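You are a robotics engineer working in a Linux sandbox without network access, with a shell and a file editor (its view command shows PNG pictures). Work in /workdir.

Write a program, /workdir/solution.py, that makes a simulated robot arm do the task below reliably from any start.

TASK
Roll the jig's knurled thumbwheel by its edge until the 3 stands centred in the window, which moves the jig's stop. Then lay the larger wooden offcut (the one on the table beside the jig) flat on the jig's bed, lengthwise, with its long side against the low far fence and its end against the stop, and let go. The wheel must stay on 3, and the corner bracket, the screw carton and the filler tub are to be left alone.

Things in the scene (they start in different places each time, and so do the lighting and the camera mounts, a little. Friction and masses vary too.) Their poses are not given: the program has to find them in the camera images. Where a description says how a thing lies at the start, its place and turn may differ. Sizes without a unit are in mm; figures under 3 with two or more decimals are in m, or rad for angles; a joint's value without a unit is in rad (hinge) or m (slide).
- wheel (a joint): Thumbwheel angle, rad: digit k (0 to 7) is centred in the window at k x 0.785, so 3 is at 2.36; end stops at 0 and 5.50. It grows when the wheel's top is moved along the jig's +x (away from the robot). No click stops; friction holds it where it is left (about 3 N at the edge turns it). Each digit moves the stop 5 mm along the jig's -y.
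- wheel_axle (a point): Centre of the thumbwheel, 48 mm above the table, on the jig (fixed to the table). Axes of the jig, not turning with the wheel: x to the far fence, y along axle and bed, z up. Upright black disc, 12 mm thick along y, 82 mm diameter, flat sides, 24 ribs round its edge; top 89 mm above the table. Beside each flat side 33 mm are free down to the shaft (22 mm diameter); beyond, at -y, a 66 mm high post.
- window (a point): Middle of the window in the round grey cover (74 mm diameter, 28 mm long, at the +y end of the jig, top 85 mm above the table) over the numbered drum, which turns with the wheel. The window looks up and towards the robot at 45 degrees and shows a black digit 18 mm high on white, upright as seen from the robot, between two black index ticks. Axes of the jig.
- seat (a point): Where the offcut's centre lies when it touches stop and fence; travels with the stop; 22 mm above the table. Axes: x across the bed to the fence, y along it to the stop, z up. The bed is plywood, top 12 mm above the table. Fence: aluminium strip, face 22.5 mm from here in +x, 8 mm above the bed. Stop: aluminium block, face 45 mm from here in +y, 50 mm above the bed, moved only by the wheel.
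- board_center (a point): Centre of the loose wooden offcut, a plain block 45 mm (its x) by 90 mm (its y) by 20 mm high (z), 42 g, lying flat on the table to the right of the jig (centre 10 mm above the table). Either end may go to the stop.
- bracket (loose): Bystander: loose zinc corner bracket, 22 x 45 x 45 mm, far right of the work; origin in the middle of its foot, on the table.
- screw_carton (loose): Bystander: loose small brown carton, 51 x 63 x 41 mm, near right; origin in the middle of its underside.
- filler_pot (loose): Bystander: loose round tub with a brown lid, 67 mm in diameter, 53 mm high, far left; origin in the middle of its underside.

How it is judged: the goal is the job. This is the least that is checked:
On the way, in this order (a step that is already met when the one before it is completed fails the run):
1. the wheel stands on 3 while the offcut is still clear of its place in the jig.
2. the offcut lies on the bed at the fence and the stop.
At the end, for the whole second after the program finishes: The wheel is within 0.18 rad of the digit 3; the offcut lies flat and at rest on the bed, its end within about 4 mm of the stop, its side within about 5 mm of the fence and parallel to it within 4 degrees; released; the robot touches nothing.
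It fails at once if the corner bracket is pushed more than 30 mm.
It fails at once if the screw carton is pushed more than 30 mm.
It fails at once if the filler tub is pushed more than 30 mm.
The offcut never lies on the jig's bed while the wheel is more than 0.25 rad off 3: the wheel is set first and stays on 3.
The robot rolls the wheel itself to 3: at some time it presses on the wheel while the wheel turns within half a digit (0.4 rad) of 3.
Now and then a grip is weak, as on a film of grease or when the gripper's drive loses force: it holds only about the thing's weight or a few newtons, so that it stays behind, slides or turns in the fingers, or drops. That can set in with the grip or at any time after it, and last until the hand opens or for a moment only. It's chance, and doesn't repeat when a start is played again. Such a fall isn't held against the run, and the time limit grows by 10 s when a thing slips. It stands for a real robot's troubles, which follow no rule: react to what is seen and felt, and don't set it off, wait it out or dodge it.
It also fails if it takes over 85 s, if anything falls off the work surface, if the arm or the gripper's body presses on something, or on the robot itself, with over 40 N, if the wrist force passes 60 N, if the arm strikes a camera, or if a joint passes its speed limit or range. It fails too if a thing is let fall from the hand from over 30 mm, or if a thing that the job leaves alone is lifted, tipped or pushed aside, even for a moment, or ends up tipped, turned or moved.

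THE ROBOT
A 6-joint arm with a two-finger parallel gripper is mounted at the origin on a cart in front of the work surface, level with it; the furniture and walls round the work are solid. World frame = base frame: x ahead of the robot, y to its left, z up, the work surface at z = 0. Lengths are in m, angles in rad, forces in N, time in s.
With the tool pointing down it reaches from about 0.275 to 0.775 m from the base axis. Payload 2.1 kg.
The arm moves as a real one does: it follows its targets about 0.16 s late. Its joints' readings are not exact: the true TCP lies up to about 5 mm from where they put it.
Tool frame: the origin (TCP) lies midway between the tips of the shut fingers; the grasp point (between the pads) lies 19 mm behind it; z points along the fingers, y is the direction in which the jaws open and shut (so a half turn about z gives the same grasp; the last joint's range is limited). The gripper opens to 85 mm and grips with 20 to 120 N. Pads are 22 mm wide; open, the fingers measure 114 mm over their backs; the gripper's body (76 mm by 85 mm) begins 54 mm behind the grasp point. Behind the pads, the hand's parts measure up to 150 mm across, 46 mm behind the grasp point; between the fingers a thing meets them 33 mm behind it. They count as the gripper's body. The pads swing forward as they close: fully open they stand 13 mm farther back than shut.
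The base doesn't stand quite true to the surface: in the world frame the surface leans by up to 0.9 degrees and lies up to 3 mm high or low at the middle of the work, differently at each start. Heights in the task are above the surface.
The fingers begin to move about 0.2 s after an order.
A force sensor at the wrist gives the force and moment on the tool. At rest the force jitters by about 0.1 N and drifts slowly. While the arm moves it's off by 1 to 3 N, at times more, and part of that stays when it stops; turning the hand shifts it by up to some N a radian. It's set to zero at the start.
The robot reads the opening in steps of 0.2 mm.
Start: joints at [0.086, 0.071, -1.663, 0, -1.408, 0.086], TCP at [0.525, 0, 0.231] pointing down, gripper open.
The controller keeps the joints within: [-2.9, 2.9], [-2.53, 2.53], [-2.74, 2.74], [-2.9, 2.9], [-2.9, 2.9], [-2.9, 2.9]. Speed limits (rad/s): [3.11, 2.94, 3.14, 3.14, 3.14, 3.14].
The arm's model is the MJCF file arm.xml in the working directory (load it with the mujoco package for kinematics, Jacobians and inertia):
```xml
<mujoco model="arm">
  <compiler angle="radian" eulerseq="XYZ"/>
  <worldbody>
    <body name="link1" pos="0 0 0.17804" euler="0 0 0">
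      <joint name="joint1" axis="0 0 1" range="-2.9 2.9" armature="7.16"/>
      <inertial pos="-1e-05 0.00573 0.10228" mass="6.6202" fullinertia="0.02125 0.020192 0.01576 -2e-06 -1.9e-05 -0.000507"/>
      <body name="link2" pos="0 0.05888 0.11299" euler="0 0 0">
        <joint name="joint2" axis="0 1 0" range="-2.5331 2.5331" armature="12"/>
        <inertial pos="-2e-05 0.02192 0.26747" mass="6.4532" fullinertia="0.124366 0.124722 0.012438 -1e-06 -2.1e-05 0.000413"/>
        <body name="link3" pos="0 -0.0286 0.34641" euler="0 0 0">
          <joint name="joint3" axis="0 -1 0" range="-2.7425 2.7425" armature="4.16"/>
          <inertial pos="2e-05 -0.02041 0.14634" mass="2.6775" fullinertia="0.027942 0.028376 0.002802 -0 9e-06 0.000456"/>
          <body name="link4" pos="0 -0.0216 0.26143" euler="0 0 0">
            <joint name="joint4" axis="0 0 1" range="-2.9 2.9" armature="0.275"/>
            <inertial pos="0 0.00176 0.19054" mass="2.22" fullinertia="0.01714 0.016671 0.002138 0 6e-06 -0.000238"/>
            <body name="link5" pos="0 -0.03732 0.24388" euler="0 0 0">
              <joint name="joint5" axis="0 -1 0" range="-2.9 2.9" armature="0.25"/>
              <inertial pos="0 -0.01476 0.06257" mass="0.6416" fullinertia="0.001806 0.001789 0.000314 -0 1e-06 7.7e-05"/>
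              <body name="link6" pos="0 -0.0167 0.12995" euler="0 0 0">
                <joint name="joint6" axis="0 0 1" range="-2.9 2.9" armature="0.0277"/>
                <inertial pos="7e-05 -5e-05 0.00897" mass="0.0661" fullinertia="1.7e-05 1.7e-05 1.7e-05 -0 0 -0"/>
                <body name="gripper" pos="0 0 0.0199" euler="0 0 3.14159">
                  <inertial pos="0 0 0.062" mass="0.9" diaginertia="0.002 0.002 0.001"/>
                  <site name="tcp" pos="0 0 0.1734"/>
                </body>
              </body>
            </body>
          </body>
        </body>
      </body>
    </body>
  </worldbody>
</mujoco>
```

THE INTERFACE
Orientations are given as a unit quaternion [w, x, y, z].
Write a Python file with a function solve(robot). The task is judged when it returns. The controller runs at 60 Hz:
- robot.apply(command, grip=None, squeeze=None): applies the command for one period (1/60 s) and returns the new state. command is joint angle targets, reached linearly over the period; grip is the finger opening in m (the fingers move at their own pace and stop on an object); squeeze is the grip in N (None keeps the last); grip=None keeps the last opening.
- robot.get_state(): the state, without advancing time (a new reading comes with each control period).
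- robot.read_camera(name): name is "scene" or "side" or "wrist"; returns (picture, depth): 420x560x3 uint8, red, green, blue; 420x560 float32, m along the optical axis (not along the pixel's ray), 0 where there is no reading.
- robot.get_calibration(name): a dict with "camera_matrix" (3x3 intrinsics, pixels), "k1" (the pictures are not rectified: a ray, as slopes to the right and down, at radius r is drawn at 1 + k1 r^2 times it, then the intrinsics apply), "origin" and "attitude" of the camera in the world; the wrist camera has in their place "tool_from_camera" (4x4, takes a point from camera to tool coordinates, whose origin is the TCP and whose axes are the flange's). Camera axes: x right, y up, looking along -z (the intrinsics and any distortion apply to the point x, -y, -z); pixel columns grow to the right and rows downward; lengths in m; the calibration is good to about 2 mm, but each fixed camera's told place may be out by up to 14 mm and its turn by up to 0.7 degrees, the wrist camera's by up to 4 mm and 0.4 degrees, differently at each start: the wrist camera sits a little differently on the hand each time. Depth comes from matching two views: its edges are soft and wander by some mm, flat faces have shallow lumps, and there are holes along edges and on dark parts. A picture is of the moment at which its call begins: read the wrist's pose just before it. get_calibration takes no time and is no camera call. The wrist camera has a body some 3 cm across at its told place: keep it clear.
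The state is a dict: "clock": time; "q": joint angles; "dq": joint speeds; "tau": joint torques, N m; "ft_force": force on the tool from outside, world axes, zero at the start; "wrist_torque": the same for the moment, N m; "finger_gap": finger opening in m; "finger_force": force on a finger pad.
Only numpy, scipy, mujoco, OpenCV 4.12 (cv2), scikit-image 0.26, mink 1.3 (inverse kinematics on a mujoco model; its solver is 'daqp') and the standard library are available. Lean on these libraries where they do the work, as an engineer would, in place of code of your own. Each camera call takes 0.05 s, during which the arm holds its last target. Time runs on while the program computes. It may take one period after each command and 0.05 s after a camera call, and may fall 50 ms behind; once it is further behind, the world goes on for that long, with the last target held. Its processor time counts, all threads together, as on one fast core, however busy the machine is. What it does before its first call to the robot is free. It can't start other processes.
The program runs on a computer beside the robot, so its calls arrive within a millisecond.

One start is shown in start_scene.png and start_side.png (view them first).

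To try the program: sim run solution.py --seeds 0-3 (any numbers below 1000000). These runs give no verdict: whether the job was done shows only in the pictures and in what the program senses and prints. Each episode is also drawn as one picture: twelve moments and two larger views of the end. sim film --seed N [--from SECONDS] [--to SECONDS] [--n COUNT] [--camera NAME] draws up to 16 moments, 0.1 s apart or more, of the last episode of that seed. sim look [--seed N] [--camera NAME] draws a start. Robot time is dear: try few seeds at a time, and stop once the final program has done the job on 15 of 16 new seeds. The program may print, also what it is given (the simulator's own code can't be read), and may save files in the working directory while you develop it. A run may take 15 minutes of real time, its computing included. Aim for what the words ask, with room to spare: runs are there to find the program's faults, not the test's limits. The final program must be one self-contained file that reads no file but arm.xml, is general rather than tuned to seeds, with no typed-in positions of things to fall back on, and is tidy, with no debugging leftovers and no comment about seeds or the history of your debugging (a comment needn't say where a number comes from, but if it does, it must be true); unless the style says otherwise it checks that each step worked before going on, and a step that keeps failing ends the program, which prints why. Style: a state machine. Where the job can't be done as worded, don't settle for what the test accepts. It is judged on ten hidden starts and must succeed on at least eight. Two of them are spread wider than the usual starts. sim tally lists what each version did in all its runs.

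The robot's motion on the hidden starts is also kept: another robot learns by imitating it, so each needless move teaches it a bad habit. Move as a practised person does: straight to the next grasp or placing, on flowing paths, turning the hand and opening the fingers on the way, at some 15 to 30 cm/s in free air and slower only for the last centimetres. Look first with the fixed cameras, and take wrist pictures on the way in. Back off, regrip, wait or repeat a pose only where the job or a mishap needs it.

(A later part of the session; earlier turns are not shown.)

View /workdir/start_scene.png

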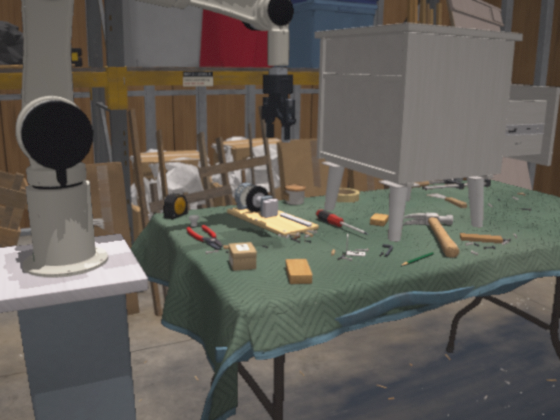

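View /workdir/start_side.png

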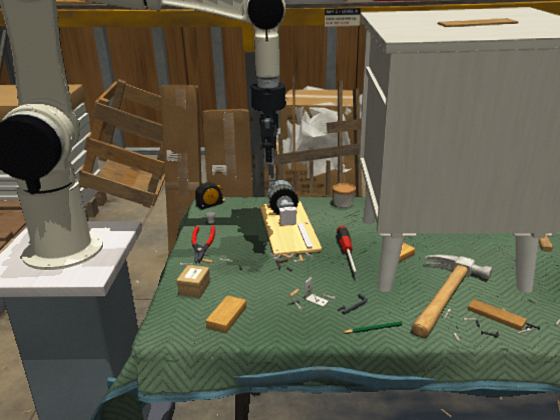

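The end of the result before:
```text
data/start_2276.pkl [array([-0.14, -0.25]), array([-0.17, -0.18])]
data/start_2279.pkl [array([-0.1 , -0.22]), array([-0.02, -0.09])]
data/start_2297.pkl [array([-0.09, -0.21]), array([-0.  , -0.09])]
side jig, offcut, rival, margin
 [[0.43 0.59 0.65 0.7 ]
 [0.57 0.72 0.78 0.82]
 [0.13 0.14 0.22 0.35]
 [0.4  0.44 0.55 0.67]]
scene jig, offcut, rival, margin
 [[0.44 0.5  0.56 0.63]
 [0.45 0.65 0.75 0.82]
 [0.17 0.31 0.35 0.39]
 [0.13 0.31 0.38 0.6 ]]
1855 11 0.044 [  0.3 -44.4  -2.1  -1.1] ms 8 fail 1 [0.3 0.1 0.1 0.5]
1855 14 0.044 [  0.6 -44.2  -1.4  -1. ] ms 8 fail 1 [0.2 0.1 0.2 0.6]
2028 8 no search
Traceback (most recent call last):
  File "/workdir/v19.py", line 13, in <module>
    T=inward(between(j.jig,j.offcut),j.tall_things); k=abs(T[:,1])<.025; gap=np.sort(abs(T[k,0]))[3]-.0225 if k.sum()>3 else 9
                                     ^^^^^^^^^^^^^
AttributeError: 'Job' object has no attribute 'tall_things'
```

```bash
cd /workdir; awk 'length>120{print FNR}' solution.py; sim run solution.py --seeds 100-107
```

```text
seed 100: ran (12.27 s, 0.15 s of it while the program computed)
  peaks (forces smoothed over 0.04 s; joint_speed as a share of its limit): {'wrist_N': 22.13, 'joint_speed': 0.34}
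  printed:
      1.7 s  the window shows 1.74
      4.3 s  the wheel is rolled to 3.00
     10.9 s  the offcut lies 0.5 mm from the fence and -0.5 mm from the stop, -0.0 degrees askew
     10.9 s  done
seed 101: ran (14.06 s, 0.11 s of it while the program computed)
  peaks (forces smoothed over 0.04 s; joint_speed as a share of its limit): {'wrist_N': 23.51, 'joint_speed': 0.44}
  printed:
      1.9 s  the window shows 0.51
      6.1 s  the wheel is rolled to 3.00
     12.7 s  the offcut lies 0.7 mm from the fence and -0.0 mm from the stop, -0.4 degrees askew
     12.7 s  done
seed 102: ran (12.54 s, 0.11 s of it while the program computed)
  peaks (forces smoothed over 0.04 s; joint_speed as a share of its limit): {'wrist_N': 23.02, 'joint_speed': 0.45}
  printed:
      1.7 s  the window shows 1.25
      4.8 s  the wheel is rolled to 3.00
     11.2 s  the offcut lies 0.7 mm from the fence and -0.5 mm from the stop, -0.0 degrees askew
     11.2 s  done
seed 103: ran (12.43 s, 0.1 s of it while the program computed)
  peaks (forces smoothed over 0.04 s; joint_speed as a share of its limit): {'wrist_N': 20.82, 'joint_speed': 0.61}
  printed:
      1.9 s  the window shows 1.54
      4.6 s  the wheel is rolled to 3.02
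     11.1 s  the offcut lies 1.4 mm from the fence and -0.7 mm from the stop, 1.3 degrees askew
     11.1 s  done
seed 104: ran (13.73 s, 0.08 s of it while the program computed)
  peaks (forces smoothed over 0.04 s; joint_speed as a share of its limit): {'wrist_N': 19.04, 'joint_speed': 0.56}
  printed:
      1.8 s  the window shows 0.68
      5.9 s  the wheel is rolled to 2.98
     12.4 s  the offcut lies 0.8 mm from the fence and 0.4 mm from the stop, -0.3 degrees askew
     12.4 s  done
seed 105: ran (14.29 s, 0.07 s of it while the program computed)
  peaks (forces smoothed over 0.04 s; joint_speed as a share of its limit): {'wrist_N': 25.15, 'joint_speed': 0.35}
  printed:
      1.9 s  the window shows 0.73
      6.0 s  the wheel is rolled to 2.99
     12.9 s  the offcut lies 0.5 mm from the fence and -0.3 mm from the stop, -0.1 degrees askew
     12.9 s  done
seed 106: ran (13.1 s, 0.08 s of it while the program computed)
  peaks (forces smoothed over 0.04 s; joint_speed as a share of its limit): {'wrist_N': 27.46, 'joint_speed': 0.37}
  printed:
      1.8 s  the window shows 1.74
      4.6 s  the wheel is rolled to 3.02
     11.8 s  the offcut lies 0.5 mm from the fence and -0.6 mm from the stop, -0.1 degrees askew
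     11.8 s  done
seed 107: ran (13.3 s, 0.1 s of it while the program computed)
  peaks (forces smoothed over 0.04 s; joint_speed as a share of its limit): {'wrist_N': 19.87, 'joint_speed': 0.39}
  printed:
      2.0 s  the window shows 0.89
      5.3 s  the wheel is rolled to 3.01
     11.9 s  the offcut lies 0.8 mm from the fence and -0.5 mm from the stop, -0.2 degrees askew
     11.9 s  done
seed 100 drawn, picture: /workdir/pics/film_58_100.png
seed 101 drawn, picture: /workdir/pics/film_58_101.png
seed 102 drawn, picture: /workdir/pics/film_58_102.png
seed 103 drawn, picture: /workdir/pics/film_58_103.png
seed 104 drawn, picture: /workdir/pics/film_58_104.png
seed 105 drawn, picture: /workdir/pics/film_58_105.png
seed 106 drawn, picture: /workdir/pics/film_58_106.png
seed 107 drawn, picture: /workdir/pics/film_58_107.png
8 run
```

```bash
cd /workdir; sim run solution.py --seeds 108-115 | grep -v drawn; cat > ends.py <<'E'
import cv2,glob,sys,lib,numpy as np
ims=[]
for s in range(int(sys.argv[1]),int(sys.argv[2])+1):
    im=cv2.imread(sorted(glob.glob(f'pics/film_*_{s}.png'))[-1]); a=np.hstack([im[675:1125,90:510],cv2.resize(im[840:1050,750:1050],(643,450))]); a=cv2.resize(a,None,fx=.8,fy=.8); cv2.putText(a,str(s),(5,25),0,.8,(0,255,255),2); ims.append(a)
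cv2.imwrite(sys.argv[3],lib.grid(ims,2))
E
python ends.py 100 107 pics/e1.png; python ends.py 108 115 pics/e2.png
```

View /workdir/pics/e1.png

View /workdir/pics/e2.png

```text
seed 108: ran (13.37 s)
  peaks (forces smoothed over 0.04 s; joint_speed as a share of its limit): {'wrist_N': 23.47, 'joint_speed': 0.7}
  printed:
      1.6 s  the window shows 0.42
      5.8 s  the wheel is rolled to 2.99
     12.0 s  the offcut lies 1.3 mm from the fence and -0.8 mm from the stop, 1.1 degrees askew
     12.0 s  done
seed 109: ran (12.33 s, 0.05 s of it while the program computed)
  peaks (forces smoothed over 0.04 s; joint_speed as a share of its limit): {'wrist_N': 23.04, 'joint_speed': 0.48}
  printed:
      1.7 s  the window shows 1.05
      5.2 s  the wheel is rolled to 2.99
     11.0 s  the offcut lies 0.8 mm from the fence and -0.2 mm from the stop, -0.2 degrees askew
     11.0 s  done
seed 110: ran (14.79 s, 0.06 s of it while the program computed)
  peaks (forces smoothed over 0.04 s; joint_speed as a share of its limit): {'wrist_N': 27.14, 'joint_speed': 0.36}
  printed:
      1.9 s  the window shows 0.43
      6.2 s  the wheel is rolled to 3.02
     13.4 s  the offcut lies 0.5 mm from the fence and -0.2 mm from the stop, -0.0 degrees askew
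     13.4 s  done
seed 111: ran (11.37 s)
  peaks (forces smoothed over 0.04 s; joint_speed as a share of its limit): {'wrist_N': 16.68, 'joint_speed': 0.58}
  printed:
      1.7 s  the window shows 1.39
      4.6 s  the wheel is rolled to 2.97
     10.0 s  the offcut lies 0.6 mm from the fence and -0.6 mm from the stop, -0.3 degrees askew
     10.0 s  done
seed 112: ran (13.52 s, 0.07 s of it while the program computed)
  peaks (forces smoothed over 0.04 s; joint_speed as a share of its limit): {'wrist_N': 19.57, 'joint_speed': 0.74}
  printed:
      1.9 s  the window shows 0.13
      6.0 s  the wheel is rolled to 3.01
     12.2 s  the offcut lies 0.5 mm from the fence and -0.9 mm from the stop, 0.0 degrees askew
     12.2 s  done
seed 113: ran (12.98 s, 0.12 s of it while the program computed)
  peaks (forces smoothed over 0.04 s; joint_speed as a share of its limit): {'wrist_N': 18.88, 'joint_speed': 0.51}
  printed:
      1.8 s  the window shows 0.82
      5.8 s  the wheel is rolled to 2.96
     11.6 s  the offcut lies 1.0 mm from the fence and -0.4 mm from the stop, -0.6 degrees askew
     11.6 s  done
seed 114: ran (13.21 s, 0.06 s of it while the program computed)
  peaks (forces smoothed over 0.04 s; joint_speed as a share of its limit): {'wrist_N': 26.18, 'joint_speed': 0.74}
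  printed:
      1.8 s  the window shows 1.07
      5.2 s  the wheel is rolled to 3.00
     11.9 s  the offcut lies 0.4 mm from the fence and -0.6 mm from the stop, 0.1 degrees askew
     11.9 s  done
seed 115: ran (16.19 s, 0.09 s of it while the program computed)
  peaks (forces smoothed over 0.04 s; joint_speed as a share of its limit): {'wrist_N': 22.42, 'joint_speed': 0.68}
  printed:
      1.8 s  the window shows -0.02
      6.6 s  the wheel is rolled to 2.87
      7.6 s  the window shows 2.87
      8.7 s  the wheel is rolled to 2.99
     14.8 s  the offcut lies 0.6 mm from the fence and -0.6 mm from the stop, -0.3 degrees askew
     14.8 s  done
8 run
```

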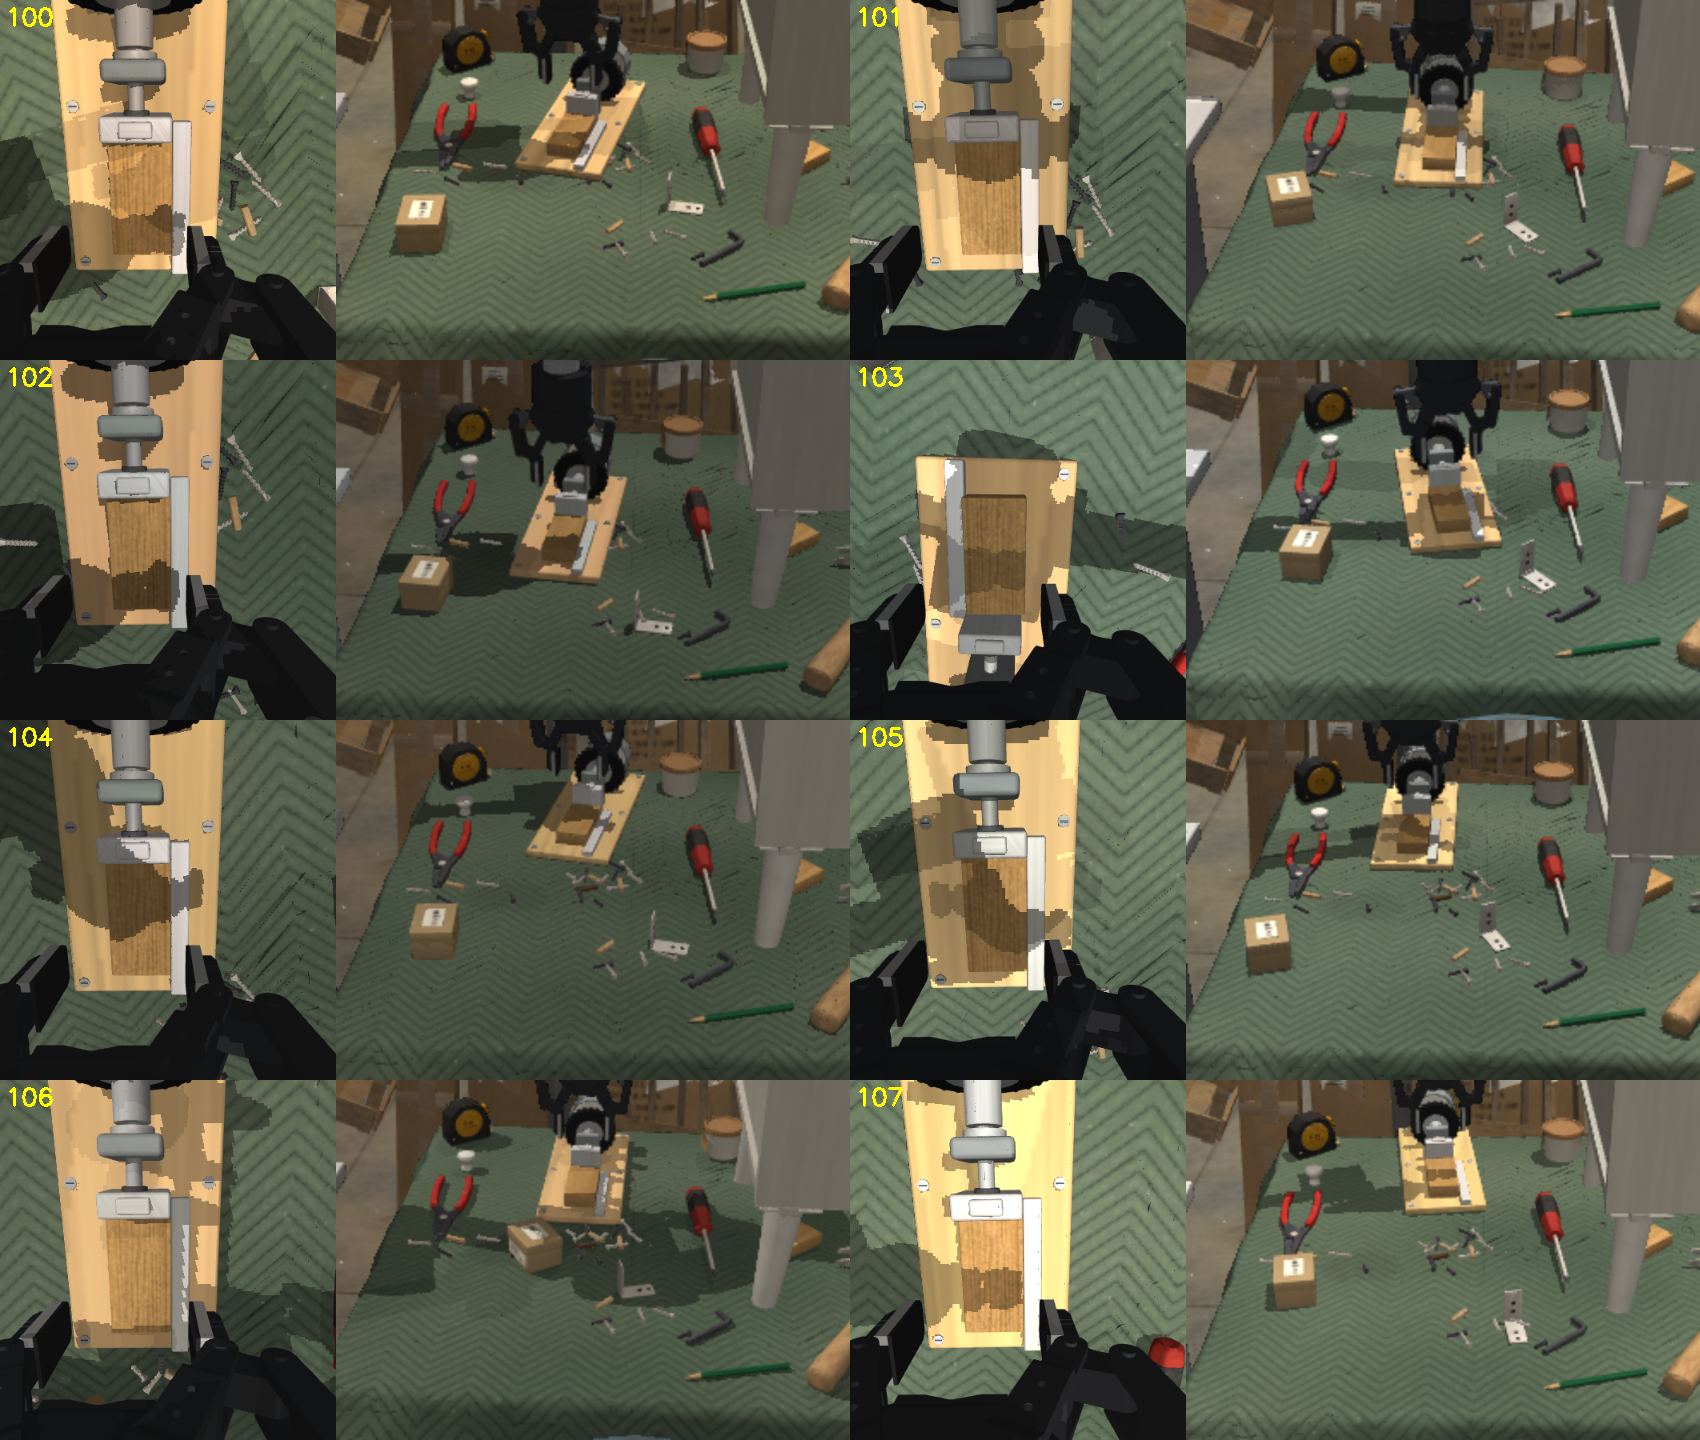

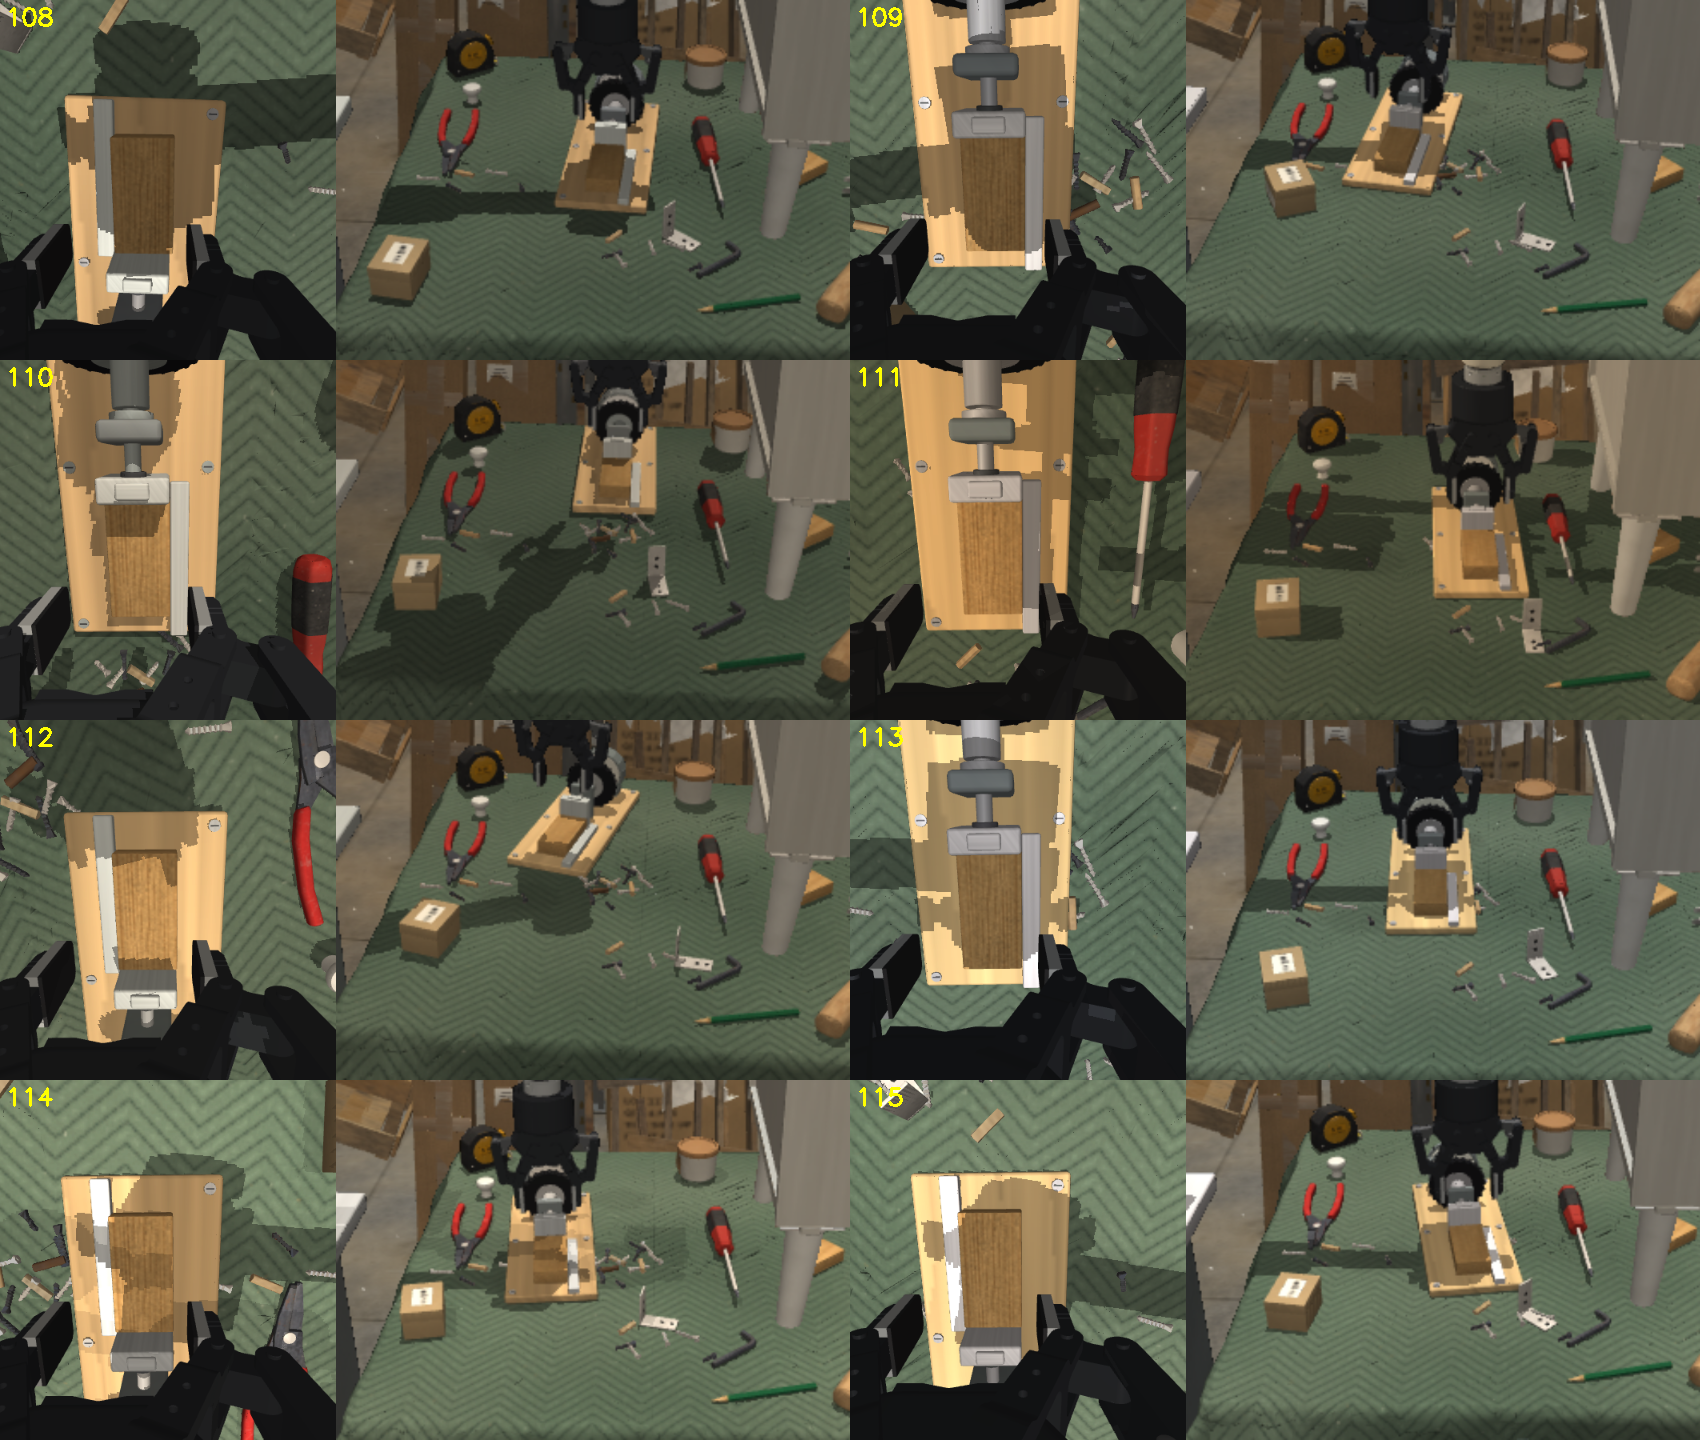

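```bash
cd /workdir; for s in $(seq 100 115); do f=$(sim film --seed $s --n 2 --camera side | grep -o '/workdir/pics/[^ ]*png'); cp $f pics/pair_$s.png; done; python - <<'E'
import cv2,numpy as np,lib
ims=[]
for s in range(100,116):
    im=cv2.imread(f'pics/pair_{s}.png'); 
    if s==100: print(im.shape)
    ims.append(im)
cv2.imwrite('pics/a.png',ims[6])
E
sim tally solution.py | tail -8
```

View /workdir/pics/a.png

```text
(450, 1200, 3)
version 10, devA.py: 1 runs, on seeds 6; peak wrist force 25 N, highest fall 0 mm, largest shift of a thing to be left alone 0 mm
version 11, devC.py: 1 runs, on seeds 8; peak wrist force 17 N, highest fall 50 mm, largest shift of a thing to be left alone 0 mm
version 12, devD.py: 1 runs, on seeds 10; peak wrist force 18 N, highest fall 31 mm, largest shift of a thing to be left alone 0 mm
version 13, cap.py: 24 runs, on seeds 20-43; peak wrist force 0 N, highest fall 0 mm, largest shift of a thing to be left alone 0 mm
version 14, dev.py: 2 runs, on seeds 34,36; peak wrist force 22 N, highest fall 0 mm, largest shift of a thing to be left alone 0 mm
version 15, devL.py: 1 runs, on seeds 5; peak wrist force 19 N, highest fall 0 mm, largest shift of a thing to be left alone 0 mm
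version 16, dev.py: 2 runs, on seeds 24,36; peak wrist force 26 N, highest fall 0 mm, largest shift of a thing to be left alone 0 mm
version 17, solution.py as it stands: 16 runs, on seeds 100-115; peak wrist force 28 N, highest fall 0 mm, largest shift of a thing to be left alone 0 mm
```

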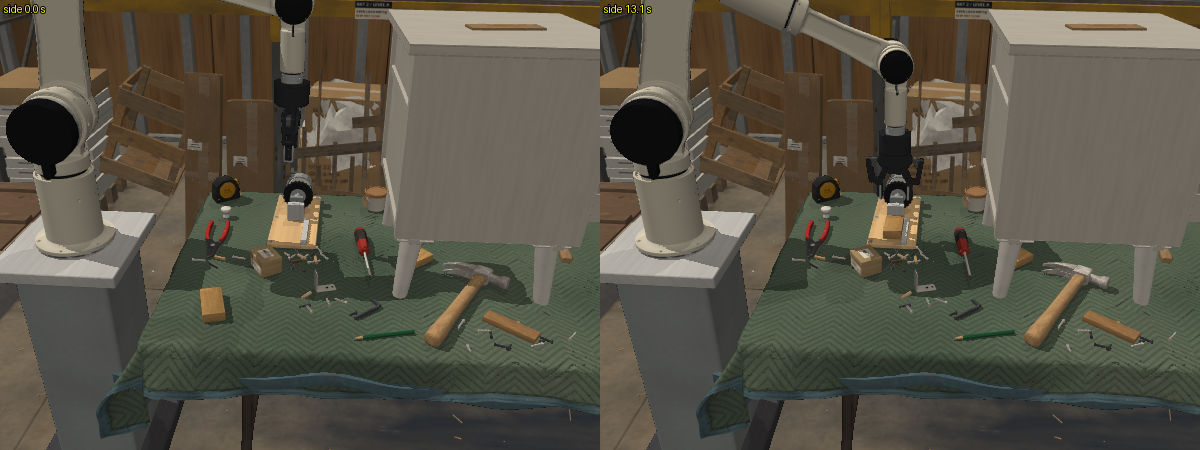

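```bash
cd /workdir && sim tally | tail -40; python -c "import ast;ast.parse(open('solution.py').read())"; wc -l solution.py; grep -n -i "seed\|debug\|open(" solution.py
```

```text
versions 1-5: 14 runs
version 6, devA.py: 1 runs, on seeds 6; peak wrist force 25 N, highest fall 0 mm, largest shift of a thing to be left alone 0 mm
version 7, devB.py: 1 runs, on seeds 7; peak wrist force 21 N, highest fall 26 mm, largest shift of a thing to be left alone 0 mm
version 8, devC.py: 1 runs, on seeds 8; peak wrist force 16 N, highest fall 41 mm, largest shift of a thing to be left alone 0 mm
version 9, devE.py: 1 runs, on seeds 9; peak wrist force 25 N, highest fall 0 mm, largest shift of a thing to be left alone 0 mm
version 10, devA.py: 1 runs, on seeds 6; peak wrist force 25 N, highest fall 0 mm, largest shift of a thing to be left alone 0 mm
version 11, devC.py: 1 runs, on seeds 8; peak wrist force 17 N, highest fall 50 mm, largest shift of a thing to be left alone 0 mm
version 12, devD.py: 1 runs, on seeds 10; peak wrist force 18 N, highest fall 31 mm, largest shift of a thing to be left alone 0 mm
version 13, cap.py: 24 runs, on seeds 20-43; peak wrist force 0 N, highest fall 0 mm, largest shift of a thing to be left alone 0 mm
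version 14, dev.py: 2 runs, on seeds 34,36; peak wrist force 22 N, highest fall 0 mm, largest shift of a thing to be left alone 0 mm
version 15, devL.py: 1 runs, on seeds 5; peak wrist force 19 N, highest fall 0 mm, largest shift of a thing to be left alone 0 mm
version 16, dev.py: 2 runs, on seeds 24,36; peak wrist force 26 N, highest fall 0 mm, largest shift of a thing to be left alone 0 mm
version 17, solution.py as it stands: 16 runs, on seeds 100-115; peak wrist force 28 N, highest fall 0 mm, largest shift of a thing to be left alone 0 mm
1007 solution.py
```

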